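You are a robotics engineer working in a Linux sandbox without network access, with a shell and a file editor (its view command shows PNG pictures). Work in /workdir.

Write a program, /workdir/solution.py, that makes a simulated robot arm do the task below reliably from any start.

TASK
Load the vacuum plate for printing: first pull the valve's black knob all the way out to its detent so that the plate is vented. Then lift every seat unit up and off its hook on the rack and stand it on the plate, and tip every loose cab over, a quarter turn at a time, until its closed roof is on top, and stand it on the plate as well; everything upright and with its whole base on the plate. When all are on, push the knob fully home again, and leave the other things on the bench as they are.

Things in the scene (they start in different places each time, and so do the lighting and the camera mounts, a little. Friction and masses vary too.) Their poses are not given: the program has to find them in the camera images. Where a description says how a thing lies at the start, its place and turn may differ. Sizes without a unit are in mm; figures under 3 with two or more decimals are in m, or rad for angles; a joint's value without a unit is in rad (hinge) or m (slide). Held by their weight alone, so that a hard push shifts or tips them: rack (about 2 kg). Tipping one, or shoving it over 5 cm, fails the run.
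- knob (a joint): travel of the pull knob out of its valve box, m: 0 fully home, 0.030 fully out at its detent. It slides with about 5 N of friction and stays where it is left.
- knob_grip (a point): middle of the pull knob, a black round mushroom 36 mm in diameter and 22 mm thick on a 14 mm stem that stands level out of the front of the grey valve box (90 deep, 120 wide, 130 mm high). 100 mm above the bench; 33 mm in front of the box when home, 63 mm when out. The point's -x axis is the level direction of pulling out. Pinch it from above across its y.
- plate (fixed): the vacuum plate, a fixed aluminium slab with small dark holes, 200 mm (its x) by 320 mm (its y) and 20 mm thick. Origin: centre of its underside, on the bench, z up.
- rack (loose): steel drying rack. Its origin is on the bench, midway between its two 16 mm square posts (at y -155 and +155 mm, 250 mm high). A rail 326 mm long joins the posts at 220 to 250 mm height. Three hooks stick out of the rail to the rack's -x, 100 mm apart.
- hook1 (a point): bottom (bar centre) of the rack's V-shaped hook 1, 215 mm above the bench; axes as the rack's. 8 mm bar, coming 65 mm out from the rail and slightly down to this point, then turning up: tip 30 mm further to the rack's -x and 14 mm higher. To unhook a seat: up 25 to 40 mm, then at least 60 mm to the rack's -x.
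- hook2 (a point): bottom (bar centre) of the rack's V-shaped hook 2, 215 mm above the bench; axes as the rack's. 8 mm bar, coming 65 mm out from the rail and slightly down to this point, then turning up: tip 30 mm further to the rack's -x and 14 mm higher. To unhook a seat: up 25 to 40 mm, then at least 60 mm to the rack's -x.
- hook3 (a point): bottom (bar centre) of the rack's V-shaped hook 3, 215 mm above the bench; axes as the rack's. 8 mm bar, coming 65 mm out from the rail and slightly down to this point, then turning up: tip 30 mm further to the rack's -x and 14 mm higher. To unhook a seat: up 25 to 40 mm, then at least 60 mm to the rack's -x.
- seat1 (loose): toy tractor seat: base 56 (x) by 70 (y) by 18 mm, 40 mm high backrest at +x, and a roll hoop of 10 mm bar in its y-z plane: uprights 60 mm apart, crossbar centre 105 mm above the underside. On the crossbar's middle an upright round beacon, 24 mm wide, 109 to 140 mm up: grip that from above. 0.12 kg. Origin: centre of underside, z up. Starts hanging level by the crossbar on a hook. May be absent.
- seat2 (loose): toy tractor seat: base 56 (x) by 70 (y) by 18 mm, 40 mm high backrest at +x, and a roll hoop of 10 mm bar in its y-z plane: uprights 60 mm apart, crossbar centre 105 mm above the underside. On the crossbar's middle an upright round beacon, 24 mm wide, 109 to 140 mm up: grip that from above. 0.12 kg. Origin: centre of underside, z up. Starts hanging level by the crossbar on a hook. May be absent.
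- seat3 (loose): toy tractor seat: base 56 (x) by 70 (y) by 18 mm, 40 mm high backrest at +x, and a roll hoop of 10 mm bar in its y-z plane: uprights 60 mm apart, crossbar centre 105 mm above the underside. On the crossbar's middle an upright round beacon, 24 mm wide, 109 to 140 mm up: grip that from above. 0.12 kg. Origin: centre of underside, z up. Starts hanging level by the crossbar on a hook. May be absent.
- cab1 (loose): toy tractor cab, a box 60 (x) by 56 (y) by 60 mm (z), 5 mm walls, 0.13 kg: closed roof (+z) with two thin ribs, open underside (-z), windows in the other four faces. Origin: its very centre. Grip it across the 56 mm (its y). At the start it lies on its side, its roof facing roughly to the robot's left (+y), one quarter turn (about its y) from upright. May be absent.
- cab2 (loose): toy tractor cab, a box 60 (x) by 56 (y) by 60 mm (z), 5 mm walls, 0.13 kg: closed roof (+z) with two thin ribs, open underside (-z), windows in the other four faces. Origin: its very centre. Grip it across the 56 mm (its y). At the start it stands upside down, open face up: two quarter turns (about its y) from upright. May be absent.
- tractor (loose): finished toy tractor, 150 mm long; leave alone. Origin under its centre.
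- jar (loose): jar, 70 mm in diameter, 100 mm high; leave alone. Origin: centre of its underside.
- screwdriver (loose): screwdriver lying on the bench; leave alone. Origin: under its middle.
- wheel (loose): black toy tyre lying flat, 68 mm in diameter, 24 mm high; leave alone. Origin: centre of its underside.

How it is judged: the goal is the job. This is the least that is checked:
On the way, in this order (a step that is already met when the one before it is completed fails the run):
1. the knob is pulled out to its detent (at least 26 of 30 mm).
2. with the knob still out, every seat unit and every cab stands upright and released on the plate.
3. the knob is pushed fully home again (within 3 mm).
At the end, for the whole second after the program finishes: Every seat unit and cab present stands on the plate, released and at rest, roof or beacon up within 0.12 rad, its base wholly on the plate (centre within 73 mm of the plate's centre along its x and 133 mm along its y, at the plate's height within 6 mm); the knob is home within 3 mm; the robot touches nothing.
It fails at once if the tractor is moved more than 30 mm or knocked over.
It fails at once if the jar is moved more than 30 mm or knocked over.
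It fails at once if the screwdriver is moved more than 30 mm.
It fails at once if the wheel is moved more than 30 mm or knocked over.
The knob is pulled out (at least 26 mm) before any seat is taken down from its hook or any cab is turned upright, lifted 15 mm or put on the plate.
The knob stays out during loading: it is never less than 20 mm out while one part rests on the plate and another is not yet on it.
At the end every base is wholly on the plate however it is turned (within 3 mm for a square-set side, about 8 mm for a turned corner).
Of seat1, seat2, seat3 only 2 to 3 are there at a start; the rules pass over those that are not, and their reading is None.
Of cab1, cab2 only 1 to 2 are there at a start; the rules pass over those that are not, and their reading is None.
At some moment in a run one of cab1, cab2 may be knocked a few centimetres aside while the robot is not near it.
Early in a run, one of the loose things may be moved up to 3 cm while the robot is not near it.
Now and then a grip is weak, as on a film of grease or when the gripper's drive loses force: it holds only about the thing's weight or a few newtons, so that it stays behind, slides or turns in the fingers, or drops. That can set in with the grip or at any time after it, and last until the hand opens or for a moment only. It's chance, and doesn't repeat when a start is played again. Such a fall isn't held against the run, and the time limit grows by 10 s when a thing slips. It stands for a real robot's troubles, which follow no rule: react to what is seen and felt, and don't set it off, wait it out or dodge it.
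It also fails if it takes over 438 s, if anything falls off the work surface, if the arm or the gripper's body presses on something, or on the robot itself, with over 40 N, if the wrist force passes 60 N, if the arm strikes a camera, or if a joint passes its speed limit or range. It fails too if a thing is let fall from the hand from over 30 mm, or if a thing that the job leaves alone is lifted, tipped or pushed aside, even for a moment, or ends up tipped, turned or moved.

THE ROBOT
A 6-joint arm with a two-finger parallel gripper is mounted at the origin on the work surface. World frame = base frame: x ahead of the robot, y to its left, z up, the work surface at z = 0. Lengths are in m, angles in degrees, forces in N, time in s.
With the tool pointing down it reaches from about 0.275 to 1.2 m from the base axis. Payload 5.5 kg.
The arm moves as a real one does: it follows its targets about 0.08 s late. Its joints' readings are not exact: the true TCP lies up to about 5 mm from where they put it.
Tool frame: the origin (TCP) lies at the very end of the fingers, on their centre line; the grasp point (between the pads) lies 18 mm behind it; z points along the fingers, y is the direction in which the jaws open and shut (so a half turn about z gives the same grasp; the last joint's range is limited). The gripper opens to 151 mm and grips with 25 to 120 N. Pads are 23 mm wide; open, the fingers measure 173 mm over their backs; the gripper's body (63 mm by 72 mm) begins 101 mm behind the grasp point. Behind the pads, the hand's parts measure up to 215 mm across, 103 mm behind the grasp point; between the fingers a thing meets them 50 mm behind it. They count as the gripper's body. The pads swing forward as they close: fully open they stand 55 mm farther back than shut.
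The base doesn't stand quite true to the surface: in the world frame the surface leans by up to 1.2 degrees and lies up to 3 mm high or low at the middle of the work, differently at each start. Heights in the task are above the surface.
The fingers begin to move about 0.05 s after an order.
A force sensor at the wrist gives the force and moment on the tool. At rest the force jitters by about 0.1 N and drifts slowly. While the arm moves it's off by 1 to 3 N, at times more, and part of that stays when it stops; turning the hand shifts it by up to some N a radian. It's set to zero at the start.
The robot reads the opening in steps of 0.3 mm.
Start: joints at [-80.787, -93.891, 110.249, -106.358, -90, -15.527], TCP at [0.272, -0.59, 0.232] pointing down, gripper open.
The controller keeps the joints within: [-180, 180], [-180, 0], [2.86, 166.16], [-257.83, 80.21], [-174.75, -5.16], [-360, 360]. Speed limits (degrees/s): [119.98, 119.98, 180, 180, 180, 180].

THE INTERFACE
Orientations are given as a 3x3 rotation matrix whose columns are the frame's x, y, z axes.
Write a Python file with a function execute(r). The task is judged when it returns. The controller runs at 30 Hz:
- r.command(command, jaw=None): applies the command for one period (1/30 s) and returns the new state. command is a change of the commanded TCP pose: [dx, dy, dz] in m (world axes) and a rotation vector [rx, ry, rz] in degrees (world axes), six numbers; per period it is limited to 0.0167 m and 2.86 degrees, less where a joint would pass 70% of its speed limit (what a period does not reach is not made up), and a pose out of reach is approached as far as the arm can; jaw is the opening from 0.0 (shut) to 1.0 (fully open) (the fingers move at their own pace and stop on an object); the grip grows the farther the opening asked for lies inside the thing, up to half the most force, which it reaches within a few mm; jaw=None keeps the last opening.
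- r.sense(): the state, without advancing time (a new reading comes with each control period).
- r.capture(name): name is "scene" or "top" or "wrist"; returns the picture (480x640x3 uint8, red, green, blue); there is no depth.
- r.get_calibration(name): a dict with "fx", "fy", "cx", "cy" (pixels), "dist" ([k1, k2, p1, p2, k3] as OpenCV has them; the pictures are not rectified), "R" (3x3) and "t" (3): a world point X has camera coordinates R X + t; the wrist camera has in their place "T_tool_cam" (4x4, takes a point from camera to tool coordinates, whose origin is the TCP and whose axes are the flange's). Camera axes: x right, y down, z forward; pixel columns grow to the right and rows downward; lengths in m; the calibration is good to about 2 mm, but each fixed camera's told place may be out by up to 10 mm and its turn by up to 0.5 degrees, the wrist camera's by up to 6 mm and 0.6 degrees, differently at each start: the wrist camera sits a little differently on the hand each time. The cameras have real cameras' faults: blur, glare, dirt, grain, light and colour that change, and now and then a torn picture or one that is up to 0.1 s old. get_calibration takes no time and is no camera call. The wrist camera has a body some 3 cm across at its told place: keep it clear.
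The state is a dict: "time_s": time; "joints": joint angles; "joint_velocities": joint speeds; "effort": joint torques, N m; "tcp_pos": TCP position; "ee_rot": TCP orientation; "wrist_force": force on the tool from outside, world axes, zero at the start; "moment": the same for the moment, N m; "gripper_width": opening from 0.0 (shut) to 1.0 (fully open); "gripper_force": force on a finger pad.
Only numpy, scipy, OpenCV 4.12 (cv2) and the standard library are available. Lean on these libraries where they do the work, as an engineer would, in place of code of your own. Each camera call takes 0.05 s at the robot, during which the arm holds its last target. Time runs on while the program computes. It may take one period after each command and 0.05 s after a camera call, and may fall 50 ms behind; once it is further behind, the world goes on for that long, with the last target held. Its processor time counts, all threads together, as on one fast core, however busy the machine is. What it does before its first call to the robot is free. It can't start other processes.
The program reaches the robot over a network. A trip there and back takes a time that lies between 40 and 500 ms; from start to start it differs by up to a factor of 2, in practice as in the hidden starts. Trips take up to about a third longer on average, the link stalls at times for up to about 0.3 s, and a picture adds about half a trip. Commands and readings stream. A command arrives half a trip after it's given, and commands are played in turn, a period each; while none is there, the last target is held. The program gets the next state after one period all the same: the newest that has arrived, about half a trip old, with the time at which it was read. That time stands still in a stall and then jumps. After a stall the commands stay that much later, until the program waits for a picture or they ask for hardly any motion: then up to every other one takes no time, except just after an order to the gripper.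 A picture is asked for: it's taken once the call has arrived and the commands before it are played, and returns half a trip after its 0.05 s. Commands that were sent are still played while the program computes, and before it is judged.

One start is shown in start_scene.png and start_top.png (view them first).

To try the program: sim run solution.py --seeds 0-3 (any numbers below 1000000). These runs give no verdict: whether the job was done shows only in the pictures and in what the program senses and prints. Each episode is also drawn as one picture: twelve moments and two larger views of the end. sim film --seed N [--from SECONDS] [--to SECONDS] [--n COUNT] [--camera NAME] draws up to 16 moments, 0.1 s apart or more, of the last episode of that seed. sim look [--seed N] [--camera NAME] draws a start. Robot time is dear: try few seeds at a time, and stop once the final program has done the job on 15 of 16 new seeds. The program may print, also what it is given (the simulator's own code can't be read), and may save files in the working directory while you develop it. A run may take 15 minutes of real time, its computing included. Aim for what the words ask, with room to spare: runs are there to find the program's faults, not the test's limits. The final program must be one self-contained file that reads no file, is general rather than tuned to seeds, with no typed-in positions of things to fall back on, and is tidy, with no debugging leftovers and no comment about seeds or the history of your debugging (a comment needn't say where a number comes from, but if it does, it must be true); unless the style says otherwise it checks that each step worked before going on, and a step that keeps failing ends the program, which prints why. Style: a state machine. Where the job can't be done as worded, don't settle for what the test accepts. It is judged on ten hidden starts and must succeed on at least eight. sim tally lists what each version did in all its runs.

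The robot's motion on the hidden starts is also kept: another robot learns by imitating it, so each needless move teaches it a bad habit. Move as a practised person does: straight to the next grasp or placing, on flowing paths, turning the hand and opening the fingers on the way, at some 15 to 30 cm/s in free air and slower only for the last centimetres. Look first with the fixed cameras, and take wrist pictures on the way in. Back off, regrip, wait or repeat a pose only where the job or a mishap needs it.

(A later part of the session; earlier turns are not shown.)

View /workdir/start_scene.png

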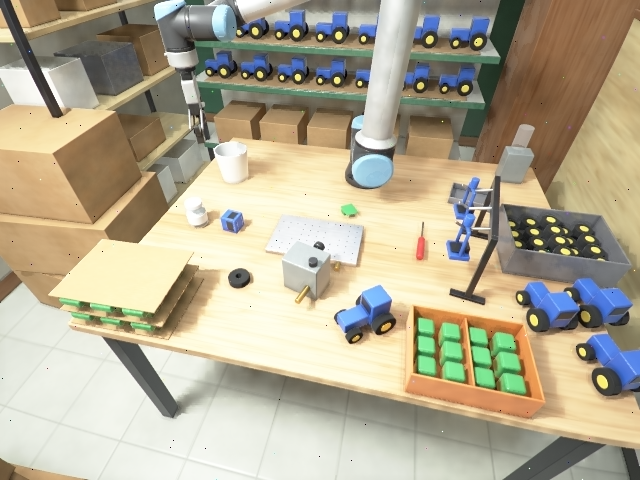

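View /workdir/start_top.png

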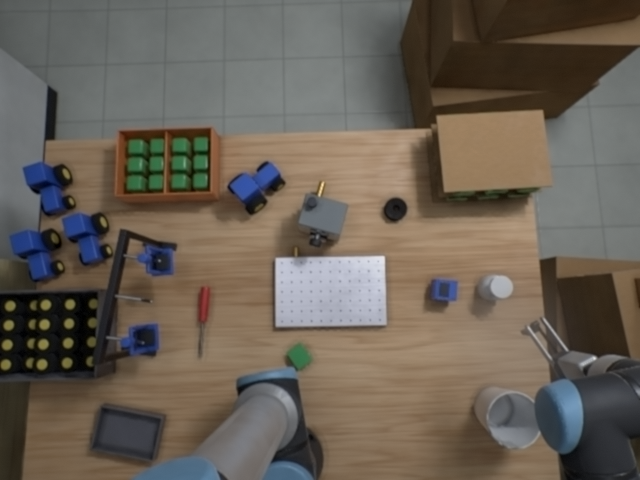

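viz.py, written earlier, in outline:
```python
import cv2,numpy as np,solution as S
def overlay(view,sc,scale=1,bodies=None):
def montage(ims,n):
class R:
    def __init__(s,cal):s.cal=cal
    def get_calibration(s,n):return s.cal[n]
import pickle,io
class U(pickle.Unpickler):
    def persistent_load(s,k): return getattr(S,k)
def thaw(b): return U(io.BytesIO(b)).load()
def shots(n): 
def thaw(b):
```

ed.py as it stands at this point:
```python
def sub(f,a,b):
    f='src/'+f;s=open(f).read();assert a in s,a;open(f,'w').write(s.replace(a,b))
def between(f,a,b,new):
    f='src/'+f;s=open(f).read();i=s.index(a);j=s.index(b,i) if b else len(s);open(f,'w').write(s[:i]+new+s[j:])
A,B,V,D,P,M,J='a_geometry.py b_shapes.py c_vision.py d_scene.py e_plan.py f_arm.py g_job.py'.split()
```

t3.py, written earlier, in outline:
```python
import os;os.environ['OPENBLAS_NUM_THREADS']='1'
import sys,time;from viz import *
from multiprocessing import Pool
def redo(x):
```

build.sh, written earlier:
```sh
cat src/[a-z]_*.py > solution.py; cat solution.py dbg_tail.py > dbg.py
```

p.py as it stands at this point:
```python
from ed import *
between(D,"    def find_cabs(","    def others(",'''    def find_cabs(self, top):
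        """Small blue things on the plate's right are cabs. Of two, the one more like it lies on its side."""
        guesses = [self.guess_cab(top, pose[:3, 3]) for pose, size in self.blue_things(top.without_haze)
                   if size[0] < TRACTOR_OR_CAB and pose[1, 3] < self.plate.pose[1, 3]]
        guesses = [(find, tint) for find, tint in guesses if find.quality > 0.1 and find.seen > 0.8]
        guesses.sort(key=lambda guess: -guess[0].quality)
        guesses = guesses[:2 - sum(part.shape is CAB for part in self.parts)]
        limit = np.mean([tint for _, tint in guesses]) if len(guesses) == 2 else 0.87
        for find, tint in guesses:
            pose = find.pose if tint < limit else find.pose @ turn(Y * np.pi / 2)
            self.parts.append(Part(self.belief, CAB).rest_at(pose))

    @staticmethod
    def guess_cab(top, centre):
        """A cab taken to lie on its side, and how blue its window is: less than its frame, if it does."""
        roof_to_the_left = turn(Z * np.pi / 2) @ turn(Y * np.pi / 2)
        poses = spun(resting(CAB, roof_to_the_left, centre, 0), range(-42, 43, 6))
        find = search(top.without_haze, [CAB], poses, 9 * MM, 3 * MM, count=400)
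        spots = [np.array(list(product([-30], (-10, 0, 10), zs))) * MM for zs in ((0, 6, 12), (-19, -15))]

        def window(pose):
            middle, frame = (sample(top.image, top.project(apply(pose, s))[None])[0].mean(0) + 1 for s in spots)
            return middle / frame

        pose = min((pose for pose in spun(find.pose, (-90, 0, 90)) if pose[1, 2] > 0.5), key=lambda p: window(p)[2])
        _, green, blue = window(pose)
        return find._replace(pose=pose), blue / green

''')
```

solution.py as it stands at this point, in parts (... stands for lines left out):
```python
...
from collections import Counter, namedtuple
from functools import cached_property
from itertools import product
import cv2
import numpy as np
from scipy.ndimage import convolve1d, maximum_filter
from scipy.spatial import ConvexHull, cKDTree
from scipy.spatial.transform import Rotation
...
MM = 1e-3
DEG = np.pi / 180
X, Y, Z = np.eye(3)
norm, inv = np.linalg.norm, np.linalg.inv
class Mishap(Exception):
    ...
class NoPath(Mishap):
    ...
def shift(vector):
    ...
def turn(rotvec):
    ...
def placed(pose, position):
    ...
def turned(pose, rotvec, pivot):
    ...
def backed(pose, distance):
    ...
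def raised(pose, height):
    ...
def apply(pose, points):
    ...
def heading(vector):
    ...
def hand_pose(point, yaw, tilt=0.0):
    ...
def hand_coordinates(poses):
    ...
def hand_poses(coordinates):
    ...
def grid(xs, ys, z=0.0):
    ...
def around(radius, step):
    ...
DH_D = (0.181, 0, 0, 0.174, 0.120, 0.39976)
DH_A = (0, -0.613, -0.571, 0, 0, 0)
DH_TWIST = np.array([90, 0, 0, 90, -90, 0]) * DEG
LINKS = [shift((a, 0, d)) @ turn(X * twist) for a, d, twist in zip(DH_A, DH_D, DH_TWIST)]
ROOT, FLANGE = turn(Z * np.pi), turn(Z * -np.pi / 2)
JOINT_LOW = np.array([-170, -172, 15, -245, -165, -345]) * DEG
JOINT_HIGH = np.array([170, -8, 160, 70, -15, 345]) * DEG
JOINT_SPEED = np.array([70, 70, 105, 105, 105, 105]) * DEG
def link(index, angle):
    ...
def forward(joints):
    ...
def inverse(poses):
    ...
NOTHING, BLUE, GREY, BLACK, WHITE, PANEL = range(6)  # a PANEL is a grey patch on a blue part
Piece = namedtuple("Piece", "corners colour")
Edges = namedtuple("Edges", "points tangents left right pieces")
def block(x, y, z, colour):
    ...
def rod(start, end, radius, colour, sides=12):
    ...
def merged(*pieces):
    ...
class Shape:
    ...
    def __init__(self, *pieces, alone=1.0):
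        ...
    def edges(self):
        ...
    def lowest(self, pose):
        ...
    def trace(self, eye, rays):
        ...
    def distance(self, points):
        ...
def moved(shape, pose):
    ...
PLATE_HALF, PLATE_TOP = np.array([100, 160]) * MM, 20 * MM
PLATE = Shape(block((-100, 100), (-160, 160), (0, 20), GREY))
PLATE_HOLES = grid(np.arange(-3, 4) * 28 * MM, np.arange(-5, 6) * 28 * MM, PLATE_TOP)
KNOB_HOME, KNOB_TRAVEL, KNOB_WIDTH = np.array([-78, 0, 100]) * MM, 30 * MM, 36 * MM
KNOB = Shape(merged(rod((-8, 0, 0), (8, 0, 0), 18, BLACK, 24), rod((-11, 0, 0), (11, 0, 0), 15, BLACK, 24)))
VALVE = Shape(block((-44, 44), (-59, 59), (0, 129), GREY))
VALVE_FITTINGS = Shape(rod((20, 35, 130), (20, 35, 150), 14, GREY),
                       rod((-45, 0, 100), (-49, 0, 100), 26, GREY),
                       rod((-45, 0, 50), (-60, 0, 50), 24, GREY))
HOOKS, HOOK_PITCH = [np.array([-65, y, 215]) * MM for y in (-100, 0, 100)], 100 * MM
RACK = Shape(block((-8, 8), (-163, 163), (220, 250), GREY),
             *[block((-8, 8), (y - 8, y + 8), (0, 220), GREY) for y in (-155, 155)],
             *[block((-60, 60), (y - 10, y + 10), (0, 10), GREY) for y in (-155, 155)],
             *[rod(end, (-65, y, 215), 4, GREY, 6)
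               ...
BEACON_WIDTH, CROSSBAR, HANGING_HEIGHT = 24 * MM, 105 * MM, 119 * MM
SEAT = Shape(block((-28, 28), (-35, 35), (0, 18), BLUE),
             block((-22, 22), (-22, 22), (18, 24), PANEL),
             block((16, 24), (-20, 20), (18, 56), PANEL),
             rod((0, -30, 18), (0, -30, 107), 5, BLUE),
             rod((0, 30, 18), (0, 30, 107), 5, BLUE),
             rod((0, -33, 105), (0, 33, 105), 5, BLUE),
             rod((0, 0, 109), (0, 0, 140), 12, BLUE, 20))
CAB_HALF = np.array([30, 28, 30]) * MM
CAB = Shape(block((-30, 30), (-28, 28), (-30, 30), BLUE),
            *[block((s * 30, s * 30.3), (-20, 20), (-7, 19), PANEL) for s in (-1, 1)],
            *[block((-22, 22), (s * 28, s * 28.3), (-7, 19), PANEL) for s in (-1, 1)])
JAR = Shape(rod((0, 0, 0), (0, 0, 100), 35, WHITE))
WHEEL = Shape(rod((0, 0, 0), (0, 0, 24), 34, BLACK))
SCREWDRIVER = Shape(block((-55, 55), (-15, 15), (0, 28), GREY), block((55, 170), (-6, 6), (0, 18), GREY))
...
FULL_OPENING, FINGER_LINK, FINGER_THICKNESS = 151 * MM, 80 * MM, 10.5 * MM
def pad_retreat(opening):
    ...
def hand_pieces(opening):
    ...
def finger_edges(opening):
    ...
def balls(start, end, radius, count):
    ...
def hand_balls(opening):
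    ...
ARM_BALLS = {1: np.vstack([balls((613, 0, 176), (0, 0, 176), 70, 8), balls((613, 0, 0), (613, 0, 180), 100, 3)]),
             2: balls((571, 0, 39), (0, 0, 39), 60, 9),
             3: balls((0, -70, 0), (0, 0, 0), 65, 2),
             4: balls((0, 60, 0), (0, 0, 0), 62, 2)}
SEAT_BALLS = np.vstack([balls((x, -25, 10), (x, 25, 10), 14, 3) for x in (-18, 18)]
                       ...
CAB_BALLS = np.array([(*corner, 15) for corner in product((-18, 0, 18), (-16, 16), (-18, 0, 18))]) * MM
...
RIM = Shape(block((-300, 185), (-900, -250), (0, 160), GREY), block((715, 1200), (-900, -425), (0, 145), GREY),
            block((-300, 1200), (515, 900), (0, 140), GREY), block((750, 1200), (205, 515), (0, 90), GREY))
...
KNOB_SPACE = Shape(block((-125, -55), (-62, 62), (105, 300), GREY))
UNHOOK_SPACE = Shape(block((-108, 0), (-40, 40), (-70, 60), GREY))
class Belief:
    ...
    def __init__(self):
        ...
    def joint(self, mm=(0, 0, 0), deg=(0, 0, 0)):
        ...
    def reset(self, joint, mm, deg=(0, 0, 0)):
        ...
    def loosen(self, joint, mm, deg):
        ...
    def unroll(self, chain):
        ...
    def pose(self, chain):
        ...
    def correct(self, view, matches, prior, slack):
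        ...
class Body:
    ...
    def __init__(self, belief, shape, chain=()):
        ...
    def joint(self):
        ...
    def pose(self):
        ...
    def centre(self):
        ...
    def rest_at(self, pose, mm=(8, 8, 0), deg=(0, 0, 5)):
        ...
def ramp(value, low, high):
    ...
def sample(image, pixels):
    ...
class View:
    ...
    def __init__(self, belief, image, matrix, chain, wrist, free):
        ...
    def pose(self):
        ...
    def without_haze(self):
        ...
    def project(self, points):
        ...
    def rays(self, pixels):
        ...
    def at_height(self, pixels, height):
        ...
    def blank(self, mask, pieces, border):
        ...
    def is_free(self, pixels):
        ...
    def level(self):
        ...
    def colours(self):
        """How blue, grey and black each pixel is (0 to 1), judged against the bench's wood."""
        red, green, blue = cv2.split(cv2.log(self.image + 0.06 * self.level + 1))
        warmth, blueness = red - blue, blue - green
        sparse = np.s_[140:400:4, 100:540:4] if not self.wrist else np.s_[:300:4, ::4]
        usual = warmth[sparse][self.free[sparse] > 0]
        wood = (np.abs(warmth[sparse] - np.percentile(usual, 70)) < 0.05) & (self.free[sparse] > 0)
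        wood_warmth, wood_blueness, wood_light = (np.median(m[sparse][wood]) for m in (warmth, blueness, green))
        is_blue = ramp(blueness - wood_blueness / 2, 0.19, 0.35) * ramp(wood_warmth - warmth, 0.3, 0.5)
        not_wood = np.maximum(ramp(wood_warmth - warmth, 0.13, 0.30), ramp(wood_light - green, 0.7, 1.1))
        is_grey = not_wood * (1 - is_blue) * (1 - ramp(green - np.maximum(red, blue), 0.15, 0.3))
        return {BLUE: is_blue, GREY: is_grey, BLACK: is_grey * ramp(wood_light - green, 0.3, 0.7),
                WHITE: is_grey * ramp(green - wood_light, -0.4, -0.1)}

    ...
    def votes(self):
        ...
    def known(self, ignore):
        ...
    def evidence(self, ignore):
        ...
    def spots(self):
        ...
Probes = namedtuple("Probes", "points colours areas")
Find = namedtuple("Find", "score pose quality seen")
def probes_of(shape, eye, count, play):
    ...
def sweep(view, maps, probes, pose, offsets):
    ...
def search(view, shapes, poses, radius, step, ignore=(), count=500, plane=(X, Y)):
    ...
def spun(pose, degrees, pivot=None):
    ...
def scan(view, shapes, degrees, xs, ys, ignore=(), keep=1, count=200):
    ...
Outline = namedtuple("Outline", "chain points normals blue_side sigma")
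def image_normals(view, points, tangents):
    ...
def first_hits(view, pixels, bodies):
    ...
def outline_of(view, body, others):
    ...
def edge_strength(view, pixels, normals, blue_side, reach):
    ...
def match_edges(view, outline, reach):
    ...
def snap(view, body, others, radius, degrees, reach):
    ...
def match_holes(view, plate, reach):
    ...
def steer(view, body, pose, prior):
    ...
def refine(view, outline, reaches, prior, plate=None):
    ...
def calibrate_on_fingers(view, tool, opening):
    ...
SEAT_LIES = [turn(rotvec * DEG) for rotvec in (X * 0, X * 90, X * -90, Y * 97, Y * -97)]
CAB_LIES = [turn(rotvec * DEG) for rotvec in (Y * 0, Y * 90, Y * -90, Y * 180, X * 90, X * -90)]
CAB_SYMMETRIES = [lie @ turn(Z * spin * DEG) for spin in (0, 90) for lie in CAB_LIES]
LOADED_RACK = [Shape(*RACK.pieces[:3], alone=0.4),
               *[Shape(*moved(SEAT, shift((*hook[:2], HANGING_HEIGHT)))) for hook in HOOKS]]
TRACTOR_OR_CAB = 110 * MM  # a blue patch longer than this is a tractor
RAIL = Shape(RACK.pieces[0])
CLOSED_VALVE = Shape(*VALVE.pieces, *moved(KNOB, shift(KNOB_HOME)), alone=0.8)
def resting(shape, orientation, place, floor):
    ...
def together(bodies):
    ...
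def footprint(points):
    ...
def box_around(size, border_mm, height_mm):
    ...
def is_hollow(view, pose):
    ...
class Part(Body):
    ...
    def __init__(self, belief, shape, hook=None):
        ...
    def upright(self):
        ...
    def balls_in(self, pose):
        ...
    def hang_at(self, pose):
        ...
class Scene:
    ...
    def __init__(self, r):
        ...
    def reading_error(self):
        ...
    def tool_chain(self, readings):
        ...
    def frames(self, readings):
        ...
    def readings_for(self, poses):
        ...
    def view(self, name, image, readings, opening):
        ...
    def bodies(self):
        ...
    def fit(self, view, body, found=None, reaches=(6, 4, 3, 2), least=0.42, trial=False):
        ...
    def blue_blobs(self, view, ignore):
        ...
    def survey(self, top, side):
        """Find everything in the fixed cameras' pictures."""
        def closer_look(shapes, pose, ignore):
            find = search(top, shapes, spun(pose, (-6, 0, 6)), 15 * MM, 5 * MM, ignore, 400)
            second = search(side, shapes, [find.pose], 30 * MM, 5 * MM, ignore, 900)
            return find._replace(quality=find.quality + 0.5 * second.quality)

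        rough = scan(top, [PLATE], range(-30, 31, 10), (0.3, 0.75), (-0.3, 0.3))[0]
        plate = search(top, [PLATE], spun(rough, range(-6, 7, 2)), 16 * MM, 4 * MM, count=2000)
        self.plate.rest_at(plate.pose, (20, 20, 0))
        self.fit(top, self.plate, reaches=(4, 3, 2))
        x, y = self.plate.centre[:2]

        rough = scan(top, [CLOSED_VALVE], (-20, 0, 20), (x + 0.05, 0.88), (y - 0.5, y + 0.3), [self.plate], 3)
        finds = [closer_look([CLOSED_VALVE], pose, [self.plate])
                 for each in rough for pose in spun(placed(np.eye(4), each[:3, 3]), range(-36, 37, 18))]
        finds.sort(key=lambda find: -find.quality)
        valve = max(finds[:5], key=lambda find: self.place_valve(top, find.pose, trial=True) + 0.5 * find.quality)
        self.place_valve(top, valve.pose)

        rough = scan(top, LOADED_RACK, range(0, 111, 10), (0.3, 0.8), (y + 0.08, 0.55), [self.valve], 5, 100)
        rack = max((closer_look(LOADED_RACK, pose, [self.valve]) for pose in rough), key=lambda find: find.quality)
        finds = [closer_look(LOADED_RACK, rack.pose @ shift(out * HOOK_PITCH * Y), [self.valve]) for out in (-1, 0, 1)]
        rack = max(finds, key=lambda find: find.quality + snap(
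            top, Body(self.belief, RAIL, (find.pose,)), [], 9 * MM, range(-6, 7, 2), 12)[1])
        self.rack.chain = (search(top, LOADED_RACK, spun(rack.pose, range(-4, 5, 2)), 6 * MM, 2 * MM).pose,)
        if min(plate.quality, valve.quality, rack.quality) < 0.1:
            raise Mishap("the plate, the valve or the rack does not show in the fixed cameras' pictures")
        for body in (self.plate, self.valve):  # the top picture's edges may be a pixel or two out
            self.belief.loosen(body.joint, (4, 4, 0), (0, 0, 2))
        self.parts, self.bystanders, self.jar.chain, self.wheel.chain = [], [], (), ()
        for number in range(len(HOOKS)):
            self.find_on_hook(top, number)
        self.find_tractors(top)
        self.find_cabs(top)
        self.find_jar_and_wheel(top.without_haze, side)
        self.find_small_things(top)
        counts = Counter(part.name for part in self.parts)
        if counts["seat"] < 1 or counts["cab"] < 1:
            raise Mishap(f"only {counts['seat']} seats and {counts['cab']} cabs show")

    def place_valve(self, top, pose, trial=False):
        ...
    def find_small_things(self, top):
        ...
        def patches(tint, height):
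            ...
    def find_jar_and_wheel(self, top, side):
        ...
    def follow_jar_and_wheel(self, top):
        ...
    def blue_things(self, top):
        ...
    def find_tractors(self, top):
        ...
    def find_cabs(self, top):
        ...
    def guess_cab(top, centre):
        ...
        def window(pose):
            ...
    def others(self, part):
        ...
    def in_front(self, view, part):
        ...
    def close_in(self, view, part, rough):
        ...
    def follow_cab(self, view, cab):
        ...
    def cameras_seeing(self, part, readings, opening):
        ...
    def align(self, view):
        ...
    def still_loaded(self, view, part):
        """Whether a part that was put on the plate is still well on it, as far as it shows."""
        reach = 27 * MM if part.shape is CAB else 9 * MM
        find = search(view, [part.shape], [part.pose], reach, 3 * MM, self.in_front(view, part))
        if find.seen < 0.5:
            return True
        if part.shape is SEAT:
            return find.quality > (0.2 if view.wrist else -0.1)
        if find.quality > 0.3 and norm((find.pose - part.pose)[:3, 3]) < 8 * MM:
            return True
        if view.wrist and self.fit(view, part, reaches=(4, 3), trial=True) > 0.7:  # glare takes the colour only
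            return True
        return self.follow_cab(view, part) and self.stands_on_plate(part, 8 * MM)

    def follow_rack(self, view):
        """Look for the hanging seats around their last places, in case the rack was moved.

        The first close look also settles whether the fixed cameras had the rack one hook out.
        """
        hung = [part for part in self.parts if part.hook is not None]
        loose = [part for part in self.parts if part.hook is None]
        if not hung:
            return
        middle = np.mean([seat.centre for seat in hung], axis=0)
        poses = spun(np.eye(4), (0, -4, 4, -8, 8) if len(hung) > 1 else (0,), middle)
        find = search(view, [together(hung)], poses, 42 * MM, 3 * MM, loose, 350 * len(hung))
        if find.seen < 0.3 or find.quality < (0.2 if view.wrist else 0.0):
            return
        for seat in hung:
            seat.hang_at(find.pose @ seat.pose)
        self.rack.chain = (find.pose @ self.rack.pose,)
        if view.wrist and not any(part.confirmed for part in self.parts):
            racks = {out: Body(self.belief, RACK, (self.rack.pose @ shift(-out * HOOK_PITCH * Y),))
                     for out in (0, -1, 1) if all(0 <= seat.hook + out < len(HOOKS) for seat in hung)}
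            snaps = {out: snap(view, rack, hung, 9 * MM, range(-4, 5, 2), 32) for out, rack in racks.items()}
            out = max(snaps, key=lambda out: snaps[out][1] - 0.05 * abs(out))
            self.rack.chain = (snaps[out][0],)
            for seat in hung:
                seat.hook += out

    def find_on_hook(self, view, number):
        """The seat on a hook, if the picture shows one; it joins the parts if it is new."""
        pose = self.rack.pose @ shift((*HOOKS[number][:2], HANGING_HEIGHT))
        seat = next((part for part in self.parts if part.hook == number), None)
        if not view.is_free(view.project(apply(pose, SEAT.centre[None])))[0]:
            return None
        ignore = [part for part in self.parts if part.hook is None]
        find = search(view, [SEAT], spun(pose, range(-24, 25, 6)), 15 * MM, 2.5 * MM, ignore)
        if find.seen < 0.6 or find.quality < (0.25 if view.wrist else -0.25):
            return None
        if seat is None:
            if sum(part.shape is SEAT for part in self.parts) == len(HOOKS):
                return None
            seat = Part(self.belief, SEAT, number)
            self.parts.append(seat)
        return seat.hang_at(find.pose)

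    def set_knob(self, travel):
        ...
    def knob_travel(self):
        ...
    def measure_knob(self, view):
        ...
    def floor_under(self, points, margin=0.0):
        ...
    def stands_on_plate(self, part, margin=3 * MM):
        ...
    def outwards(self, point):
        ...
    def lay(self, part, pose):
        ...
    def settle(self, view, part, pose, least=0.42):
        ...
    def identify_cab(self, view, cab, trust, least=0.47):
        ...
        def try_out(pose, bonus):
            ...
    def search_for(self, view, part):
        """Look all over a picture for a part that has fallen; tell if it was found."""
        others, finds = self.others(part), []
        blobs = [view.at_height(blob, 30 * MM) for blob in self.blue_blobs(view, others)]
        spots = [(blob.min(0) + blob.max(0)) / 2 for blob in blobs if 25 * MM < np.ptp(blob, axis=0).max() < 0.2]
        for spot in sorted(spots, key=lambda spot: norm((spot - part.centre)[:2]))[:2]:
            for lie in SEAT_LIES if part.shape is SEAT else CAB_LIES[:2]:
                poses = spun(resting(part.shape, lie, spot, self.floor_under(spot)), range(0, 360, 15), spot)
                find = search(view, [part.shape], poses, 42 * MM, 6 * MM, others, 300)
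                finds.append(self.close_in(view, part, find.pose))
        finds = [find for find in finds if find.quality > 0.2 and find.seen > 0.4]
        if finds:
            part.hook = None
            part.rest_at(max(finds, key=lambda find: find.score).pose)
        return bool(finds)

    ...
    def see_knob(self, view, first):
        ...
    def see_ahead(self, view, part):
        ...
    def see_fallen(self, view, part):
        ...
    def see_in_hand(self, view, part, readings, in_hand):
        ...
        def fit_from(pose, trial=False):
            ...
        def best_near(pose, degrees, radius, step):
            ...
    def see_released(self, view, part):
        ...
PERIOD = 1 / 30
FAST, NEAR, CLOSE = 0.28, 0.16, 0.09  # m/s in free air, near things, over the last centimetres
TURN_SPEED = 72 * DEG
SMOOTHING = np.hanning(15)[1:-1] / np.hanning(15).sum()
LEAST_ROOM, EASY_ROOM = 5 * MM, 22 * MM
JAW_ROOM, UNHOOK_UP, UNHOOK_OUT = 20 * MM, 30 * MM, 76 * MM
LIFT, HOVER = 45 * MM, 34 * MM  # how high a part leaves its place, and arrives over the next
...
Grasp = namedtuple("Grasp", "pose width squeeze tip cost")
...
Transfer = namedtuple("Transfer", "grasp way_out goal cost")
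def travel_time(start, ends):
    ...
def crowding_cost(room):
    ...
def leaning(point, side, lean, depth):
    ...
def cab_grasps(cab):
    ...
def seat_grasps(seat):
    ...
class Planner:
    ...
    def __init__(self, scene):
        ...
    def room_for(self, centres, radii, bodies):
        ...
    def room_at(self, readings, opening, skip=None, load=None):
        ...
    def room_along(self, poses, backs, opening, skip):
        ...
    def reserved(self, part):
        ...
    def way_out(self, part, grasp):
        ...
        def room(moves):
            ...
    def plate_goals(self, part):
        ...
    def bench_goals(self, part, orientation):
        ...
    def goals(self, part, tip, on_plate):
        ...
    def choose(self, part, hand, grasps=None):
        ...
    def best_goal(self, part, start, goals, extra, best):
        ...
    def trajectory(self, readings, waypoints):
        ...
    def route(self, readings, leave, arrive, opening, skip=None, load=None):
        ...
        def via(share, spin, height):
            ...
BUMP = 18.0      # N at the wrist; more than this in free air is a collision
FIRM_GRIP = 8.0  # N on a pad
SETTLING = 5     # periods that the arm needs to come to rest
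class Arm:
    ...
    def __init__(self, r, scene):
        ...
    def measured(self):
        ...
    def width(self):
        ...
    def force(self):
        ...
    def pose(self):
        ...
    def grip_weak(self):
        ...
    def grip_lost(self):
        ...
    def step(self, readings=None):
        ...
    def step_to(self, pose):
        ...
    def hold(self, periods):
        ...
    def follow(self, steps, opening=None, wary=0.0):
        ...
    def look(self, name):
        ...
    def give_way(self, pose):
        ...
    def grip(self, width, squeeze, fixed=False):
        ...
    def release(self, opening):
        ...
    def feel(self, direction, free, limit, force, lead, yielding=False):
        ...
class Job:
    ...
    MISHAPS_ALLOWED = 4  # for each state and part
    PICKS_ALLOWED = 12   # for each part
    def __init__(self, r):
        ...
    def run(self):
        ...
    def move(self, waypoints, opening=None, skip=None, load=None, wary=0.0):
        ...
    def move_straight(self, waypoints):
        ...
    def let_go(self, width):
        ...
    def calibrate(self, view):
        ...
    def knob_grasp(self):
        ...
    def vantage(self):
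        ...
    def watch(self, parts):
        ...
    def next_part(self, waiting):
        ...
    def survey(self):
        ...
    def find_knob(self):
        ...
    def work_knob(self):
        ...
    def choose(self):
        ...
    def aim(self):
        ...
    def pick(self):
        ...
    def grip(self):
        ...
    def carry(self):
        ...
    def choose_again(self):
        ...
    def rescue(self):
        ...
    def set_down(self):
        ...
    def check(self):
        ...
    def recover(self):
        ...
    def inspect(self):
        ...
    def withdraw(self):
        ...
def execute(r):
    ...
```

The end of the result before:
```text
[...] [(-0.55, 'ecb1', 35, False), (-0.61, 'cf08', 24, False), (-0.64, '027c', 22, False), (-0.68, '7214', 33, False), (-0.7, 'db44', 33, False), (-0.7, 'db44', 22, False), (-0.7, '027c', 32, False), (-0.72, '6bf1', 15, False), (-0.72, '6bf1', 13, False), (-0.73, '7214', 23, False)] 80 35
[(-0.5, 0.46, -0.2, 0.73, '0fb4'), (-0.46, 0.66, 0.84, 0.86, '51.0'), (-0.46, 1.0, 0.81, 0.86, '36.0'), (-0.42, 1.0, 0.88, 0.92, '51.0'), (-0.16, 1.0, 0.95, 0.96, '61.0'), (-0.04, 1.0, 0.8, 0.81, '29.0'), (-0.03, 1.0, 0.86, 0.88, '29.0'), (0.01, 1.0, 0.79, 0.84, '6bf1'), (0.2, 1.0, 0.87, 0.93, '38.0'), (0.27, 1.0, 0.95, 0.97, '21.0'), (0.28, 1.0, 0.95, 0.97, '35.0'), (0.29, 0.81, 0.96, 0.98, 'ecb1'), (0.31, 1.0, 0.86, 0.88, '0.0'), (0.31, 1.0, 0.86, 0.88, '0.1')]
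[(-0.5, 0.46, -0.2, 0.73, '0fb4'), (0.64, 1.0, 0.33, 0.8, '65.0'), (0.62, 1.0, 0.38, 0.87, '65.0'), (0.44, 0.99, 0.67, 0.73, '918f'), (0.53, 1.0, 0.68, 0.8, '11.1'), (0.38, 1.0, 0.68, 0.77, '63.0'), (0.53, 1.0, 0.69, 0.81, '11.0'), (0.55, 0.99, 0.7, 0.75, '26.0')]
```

```bash
cd /workdir && python3 - <<'E'
from viz import *
a=shots('0fb4');o=[]
for s in a[19:22]:
    sc,p,ih=thaw(s['after']);v=sc.view(s['cam'],s['img'],s['q'],s['w']);o.append(overlay(v,sc));print(p.centre)
    c=v.colours;o.append((np.dstack([c[S.BLUE],c[S.GREY]*.6,c[S.BLACK]])*255).astype(np.uint8))
s=shots('388e')[5];o.append(np.ascontiguousarray(s['img'][...,::-1]))
cv2.imwrite('d/y.png',montage(o,4))
E
```

View /workdir/d/y.png

```text
[ 0.68537536 -0.30369268  0.03      ]
[1.05158919 0.71557919 0.03      ]
[1.05158919 0.71557919 0.03      ]
```

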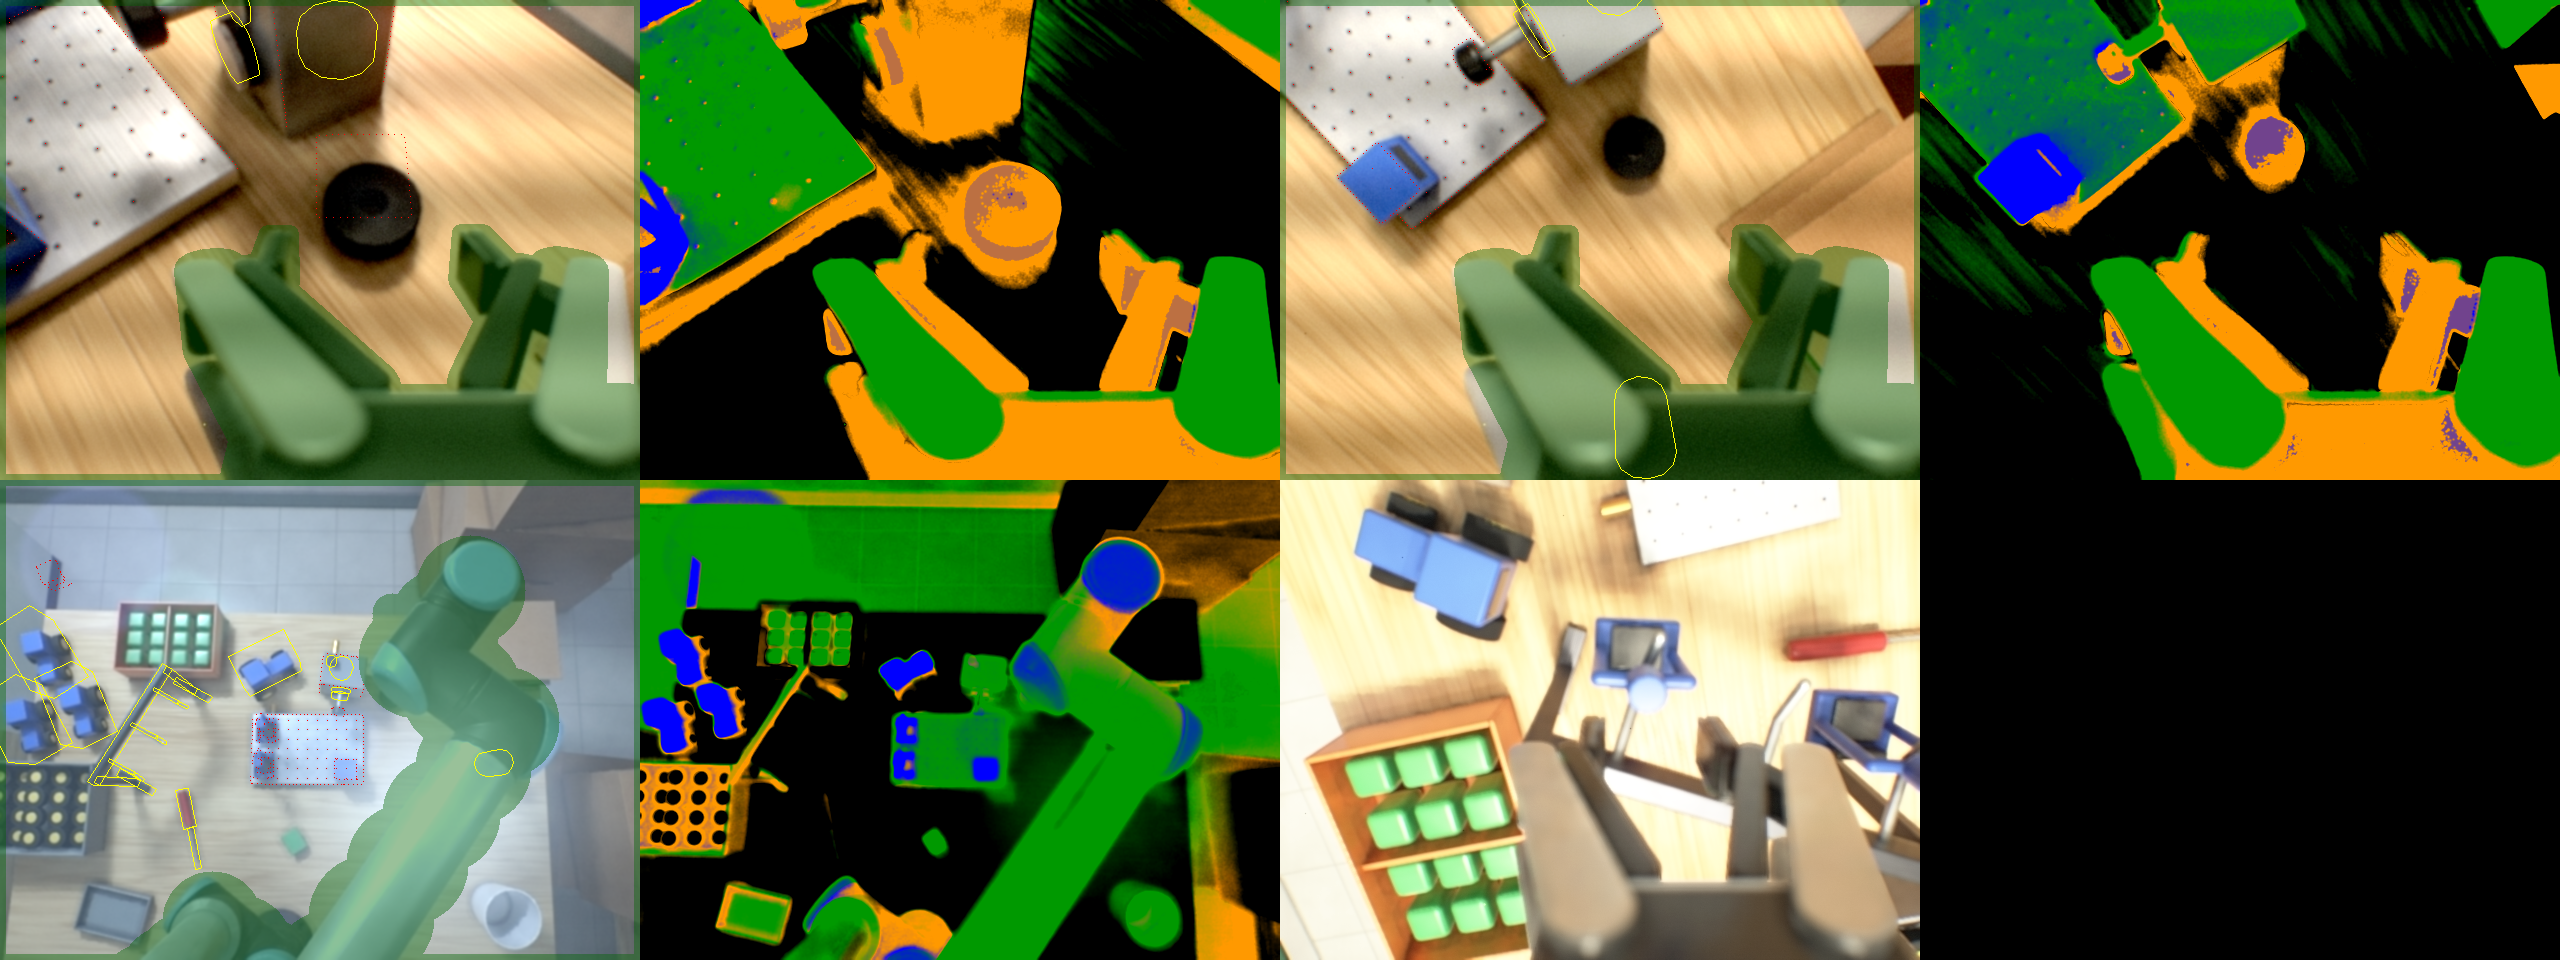

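```bash
cd /workdir && cat > p.py <<'E'
from ed import *
sub(V,'''        not_wood = np.maximum''','''        is_blue *= ramp(blue - wood_light, -2.3, -1.9)  # the darkest pixels have no hue to speak of
        not_wood = np.maximum''')
sub(D,'''        self.find_cabs(top)
''','''        self.find_cabs(top, side)
''')
sub(D,"def find_cabs(self, top):","def find_cabs(self, top, *more_views):")
sub(D,'''        guesses = [(find, tint) for find, tint in guesses if find.quality > 0.1 and find.seen > 0.8]
''','''        guesses = [(find, tint) for find, tint in guesses if find.quality > 0.1 and find.seen > 0.8 and any(
            search(view, [CAB], [find.pose], 30 * MM, 5 * MM).quality > 0.3 for view in (top, *more_views))]
''')
sub(D,"if find.seen < 0.3 or find.quality < (0.2 if view.wrist else 0.0):","if find.seen < 0.3 or find.quality < 0:")
sub(D,"(0.25 if view.wrist else -0.25)","(0.25 if view.wrist and seat is None else -0.25)")
sub(D,'''        for spot in sorted(spots, key=lambda spot: norm((spot - part.centre)[:2]))[:2]:
''','''        spots = [spot for spot in spots if norm((spot - part.centre)[:2]) < 0.3]
        for spot in sorted(spots, key=lambda spot: norm((spot - part.centre)[:2]))[:2]:
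''')
sub(D,'"""Look all over a picture for a part that has fallen;','"""Look far and wide for a part that has fallen;')
sub(D,"return find.quality > (0.2 if view.wrist else -0.1)","return find.quality > -0.2")
E
python3 p.py; sh build.sh
cat > aug.py <<'E'
import cv2,numpy as np
def spoil(img,seed,amount=1.0):
    g=np.random.default_rng(seed);x=(img/255.)**2.2;kind=g.integers(4);lv=np.median(x)
    yy,xx=np.mgrid[:480,:640];tag=''
    if kind in(0,3): k=2**(g.uniform(-1.2,1.0)*amount);x=x*k;tag+='x%.1f '%k
    if kind in(1,3): c=np.exp(g.uniform(-1,1)*amount*np.array([.25,0,-.25])+g.uniform(-.08,.08)*amount*np.array([0,1,0]));x=x*c;tag+='rb%.2f '%(c[0]/c[2])
    if kind in(2,3):
        cx,cy,r,a=g.uniform(150,490),g.uniform(100,330),g.uniform(70,250),g.uniform(.1,.45)*amount
        x=x+(a*lv*np.exp(-((xx-cx)**2+(yy-cy)**2)/2/r**2))[...,None];tag+='v%.2f '%a
    x=cv2.GaussianBlur(x,(0,0),g.uniform(.3,1.1))
    return (255*x.clip(0,1)**(1/2.2)+g.normal(0,2,x.shape)).clip(0,255).astype(np.uint8),tag
E
cat > t16.py <<'E'
from t3 import *
from aug import spoil
import glob,collections
def one(a):
    n,x,j=a;x=dict(x);tag=''
    if j: x['img'],tag=spoil(x['img'],int(n,16)*1000+x['n']*10+j)
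    try: sc,part,v,r,t=redo(x)
    except Exception as e: return x['state'],'','EXC','%s %.1f %d %r'%(n,x['t'],j,e),None
    so,old,_=thaw(x['after']);ok=bool(r[0] if isinstance(r,tuple) else r)
    if x['state']=='find_knob': d=np.linalg.norm(so.knob.centre-sc.knob.centre);up=1;name=''
    elif x['state']=='set_down': d=0.001*abs(r[1])/3;up=1-r[2]/100;name=part.name
    else: d=np.linalg.norm(old.centre-part.centre);up=old.pose[:3,2]@part.pose[:3,2];name=part.name
    res='fail' if not ok else 'wrong' if d>.005 or up<.9 else 'ok';im=None
    if res!='ok': im=overlay(v,sc,1)[:400];cv2.putText(im,'%s %s %.1f %s %s'%(n,x['state'],x['t'],res,tag),(8,24),0,.7,(0,0,0),2)
    return x['state'],name,res,'%s %5.1f j%d %s %s d%.1f up%.2f %s'%(n,x['t'],j,tag,r,d*1e3,up,SUP),im
if __name__=='__main__':
    L=[(f[6:10],x,j) for f in sorted(glob.glob('d/run_*.pkl')) for x in shots(f[6:10]) if x['cam']=='wrist' and x['state'] in sys.argv[1].split(',') and not (x['state']=='find_knob' and not x['goal']) for j in range(int(sys.argv[2]))]
    out=Pool(4).map(one,L,4);print(sorted(collections.Counter(o[:3] for o in out).items()))
    bad=[o for o in out if o[2]!='ok']
    for o in bad: print(*o[:4])
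    ims=[o[4] for o in bad if o[4] is not None]
    if ims: cv2.imwrite('d/z.png',montage(ims[:20],4))
E
time timeout 3000 python3 t16.py find_knob,aim,check 5
```

```text
[(('aim', 'cab', 'fail'), 6), (('aim', 'cab', 'ok'), 122), (('aim', 'cab', 'wrong'), 7), (('aim', 'seat', 'fail'), 8), (('aim', 'seat', 'ok'), 190), (('aim', 'seat', 'wrong'), 22), (('check', 'cab', 'fail'), 4), (('check', 'cab', 'ok'), 175), (('check', 'cab', 'wrong'), 1), (('check', 'seat', 'fail'), 2), (('check', 'seat', 'ok'), 193), (('check', 'seat', 'wrong'), 5), (('find_knob', '', 'ok'), 70), (('find_knob', '', 'wrong'), 10)]
aim cab wrong 027c  53.4 j3 x0.9 rb0.74 v0.23  True d5.8 up1.00 [0.48, 0.5]
aim cab wrong 04a5  41.6 j2 x1.0 rb1.42 v0.45  True d0.2 up-1.00 [0.94, 0.67, 0.73, 0.51, 0.67]
aim cab wrong 04a5  41.6 j4 v0.34  True d0.1 up-1.00 [0.95, 0.67, 0.74, 0.52, 0.68]
aim cab wrong 0fb4  37.6 j0  True d56.3 up0.00 [0.54, 0.4, 0.52]
aim cab wrong 0fb4  37.6 j1 x1.6  True d56.4 up0.00 [0.53, 0.39, 0.31, 0.52]
aim cab wrong 0fb4  37.6 j3 rb0.87  True d56.3 up0.00 [0.56, 0.39, 0.55]
aim cab fail 0fb4  55.7 j0  False d0.0 up1.00 []
aim cab fail 0fb4  55.7 j1 x0.5 rb1.30 v0.34  False d0.0 up1.00 []
aim cab fail 0fb4  55.7 j2 x1.6  False d0.0 up1.00 []
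aim cab fail 0fb4  55.7 j3 rb0.96  False d0.0 up1.00 []
aim cab fail 0fb4  55.7 j4 x0.6  False d0.0 up1.00 []
find_knob  wrong 117f   4.4 j0  (np.True_, np.float64(-1.6)) d7.1 up1.00 [0.78, 0.68]
find_knob  wrong 117f   4.4 j1 v0.23  (np.True_, np.float64(-1.3)) d6.8 up1.00 [0.79, 0.72]
find_knob  wrong 117f   4.4 j2 x1.9 rb0.64 v0.30  (np.True_, np.float64(-1.2)) d6.8 up1.00 [0.78, 0.74]
find_knob  wrong 117f   4.4 j3 x1.1 rb1.64 v0.39  (np.True_, np.float64(-1.2)) d6.7 up1.00 [0.75, 0.7]
find_knob  wrong 117f   4.4 j4 x0.7 rb0.72 v0.33  (np.True_, np.float64(-1.1)) d6.4 up1.00 [0.77, 0.67]
aim seat wrong 388e  12.1 j0  0.7270543039705253 d8.3 up1.00 [0.73]
aim seat wrong 388e  12.1 j1 v0.25  0.519168994625142 d10.4 up1.00 [0.52]
aim seat wrong 388e  12.1 j2 x0.5 rb1.11 v0.35  0.6162083617730448 d9.9 up1.00 [0.62]
aim seat wrong 388e  12.1 j3 x0.6  0.7209160236899753 d8.4 up1.00 [0.72]
aim seat wrong 388e  12.1 j4 x1.5  0.5306777595184966 d10.8 up1.00 [0.53]
aim seat wrong 388e  15.6 j0  0.6228666927800156 d13.6 up1.00 [0.62]
aim seat wrong 388e  15.6 j1 x0.6  0.6066086116181001 d13.0 up1.00 [0.61]
aim seat wrong 388e  15.6 j2 x1.0  0.6221413998639106 d13.7 up1.00 [0.62]
aim seat fail 388e  15.6 j3 x1.4 rb1.42 v0.27  False d0.0 up1.00 []
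aim seat wrong 388e  15.6 j4 v0.28  0.5936380273051117 d13.2 up1.00 [0.59]
aim seat wrong 388e  18.9 j0  0.629924316233245 d13.3 up1.00 [0.63]
aim seat wrong 388e  18.9 j1 v0.31  0.5788528518272373 d12.0 up1.00 [0.58]
aim seat wrong 388e  18.9 j2 rb1.03  0.619264342729318 d13.6 up1.00 [0.62]
aim seat fail 388e  18.9 j3 x1.9  False d0.0 up1.00 []
aim seat fail 388e  18.9 j4 x1.2 rb1.24 v0.14  False d0.0 up1.00 []
aim seat wrong 388e  22.4 j0  0.6070270722383737 d15.9 up1.00 [0.61]
aim seat wrong 388e  22.4 j1 x1.0 rb1.32 v0.45  0.589506079793764 d15.7 up1.00 [0.59]
aim seat wrong 388e  22.4 j2 rb0.74  0.614585774613717 d15.9 up1.00 [0.61]
aim seat fail 388e  22.4 j3 x1.8  False d0.0 up1.00 []
aim seat fail 388e  22.4 j4 v0.40  False d0.0 up1.00 []
aim seat wrong 388e  25.6 j0  0.6045659006028881 d15.9 up1.00 [0.6]
aim seat fail 388e  25.6 j1 v0.43  False d0.0 up1.00 []
aim seat fail 388e  25.6 j2 x1.6  False d0.0 up1.00 []
aim seat wrong 388e  25.6 j3 x0.5  0.5957310444704788 d15.8 up1.00 [0.6]
aim seat fail 388e  25.6 j4 v0.27  False d0.0 up1.00 []
aim seat wrong 6bf1  12.6 j0  0.7584833555427062 d39.5 up1.00 [0.76]
aim seat wrong 6bf1  12.6 j1 x1.6  0.7752997316835053 d39.5 up1.00 [0.78]
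aim seat wrong 6bf1  12.6 j2 rb1.15  0.7513497949952993 d39.6 up1.00 [0.75]
aim seat wrong 6bf1  12.6 j3 x1.3 rb1.58 v0.27  0.6834273403094467 d39.4 up1.00 [0.68]
aim seat wrong 6bf1  12.6 j4 x0.6 rb1.55 v0.21  0.5750128637694516 d39.4 up1.00 [0.58]
check seat fail cf08  43.6 j4 v0.25  0.0 d7.2 up1.00 [0.28]
check seat fail cf08  54.5 j3 v0.44  0.0 d11.8 up1.00 [0.25]
aim cab fail cf08  68.5 j4 x0.6 rb1.22 v0.33  False d5.1 up1.00 []
aim cab wrong db44  44.5 j2 x0.5 rb0.78 v0.40  True d5.4 up-0.00 [0.37, 0.48, 0.48]
check cab wrong db44  55.1 j2 rb1.56  True d0.3 up-1.00 [0.63, 0.94, 0.94]
check cab fail db44  62.8 j1 x0.9 rb1.34 v0.16  False d0.2 up1.00 [0.31, 0.26, 0.32]
check cab fail db44  62.8 j2 v0.35  False d0.4 up1.00 [0.26, 0.17, 0.26]
check cab fail db44  62.8 j3 v0.38  False d4.3 up1.00 [0.17, 0.17, 0.16]
check cab fail db44  74.8 j2 v0.15  False d1.5 up1.00 [0.43, 0.2, 0.21, 0.42]
find_knob  wrong fa7c   4.5 j0  (np.True_, np.float64(-0.4)) d5.0 up1.00 [0.88, 0.75]
find_knob  wrong fa7c   4.5 j1 x2.0 rb1.07 v0.39  (np.True_, np.float64(-0.5)) d5.4 up1.00 [0.89, 0.7]
find_knob  wrong fa7c   4.5 j2 x1.1  (np.True_, np.float64(-0.4)) d5.5 up1.00 [0.88, 0.72]
find_knob  wrong fa7c   4.5 j3 x1.1 rb1.63 v0.28  (np.True_, np.float64(-0.3)) d5.1 up1.00 [0.87, 0.75]
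find_knob  wrong fa7c   4.5 j4 x0.5  (np.True_, np.float64(-0.6)) d5.2 up1.00 [0.86, 0.61]
check seat wrong fa7c  19.8 j0  0.669447397755451 d5.3 up1.00 [0.67]
check seat wrong fa7c  19.8 j1 rb0.82  0.6775895855497481 d5.6 up1.00 [0.68]
check seat wrong fa7c  19.8 j2 x1.0  0.6608406486524376 d5.2 up1.00 [0.66]
check seat wrong fa7c  19.8 j3 rb0.77  0.6682442093105089 d5.6 up1.00 [0.67]
check seat wrong fa7c  19.8 j4 rb0.93  0.6528689950025043 d5.5 up1.00 [0.65]

real	0m57.562s
user	3m32.362s
sys	0m9.133s
```

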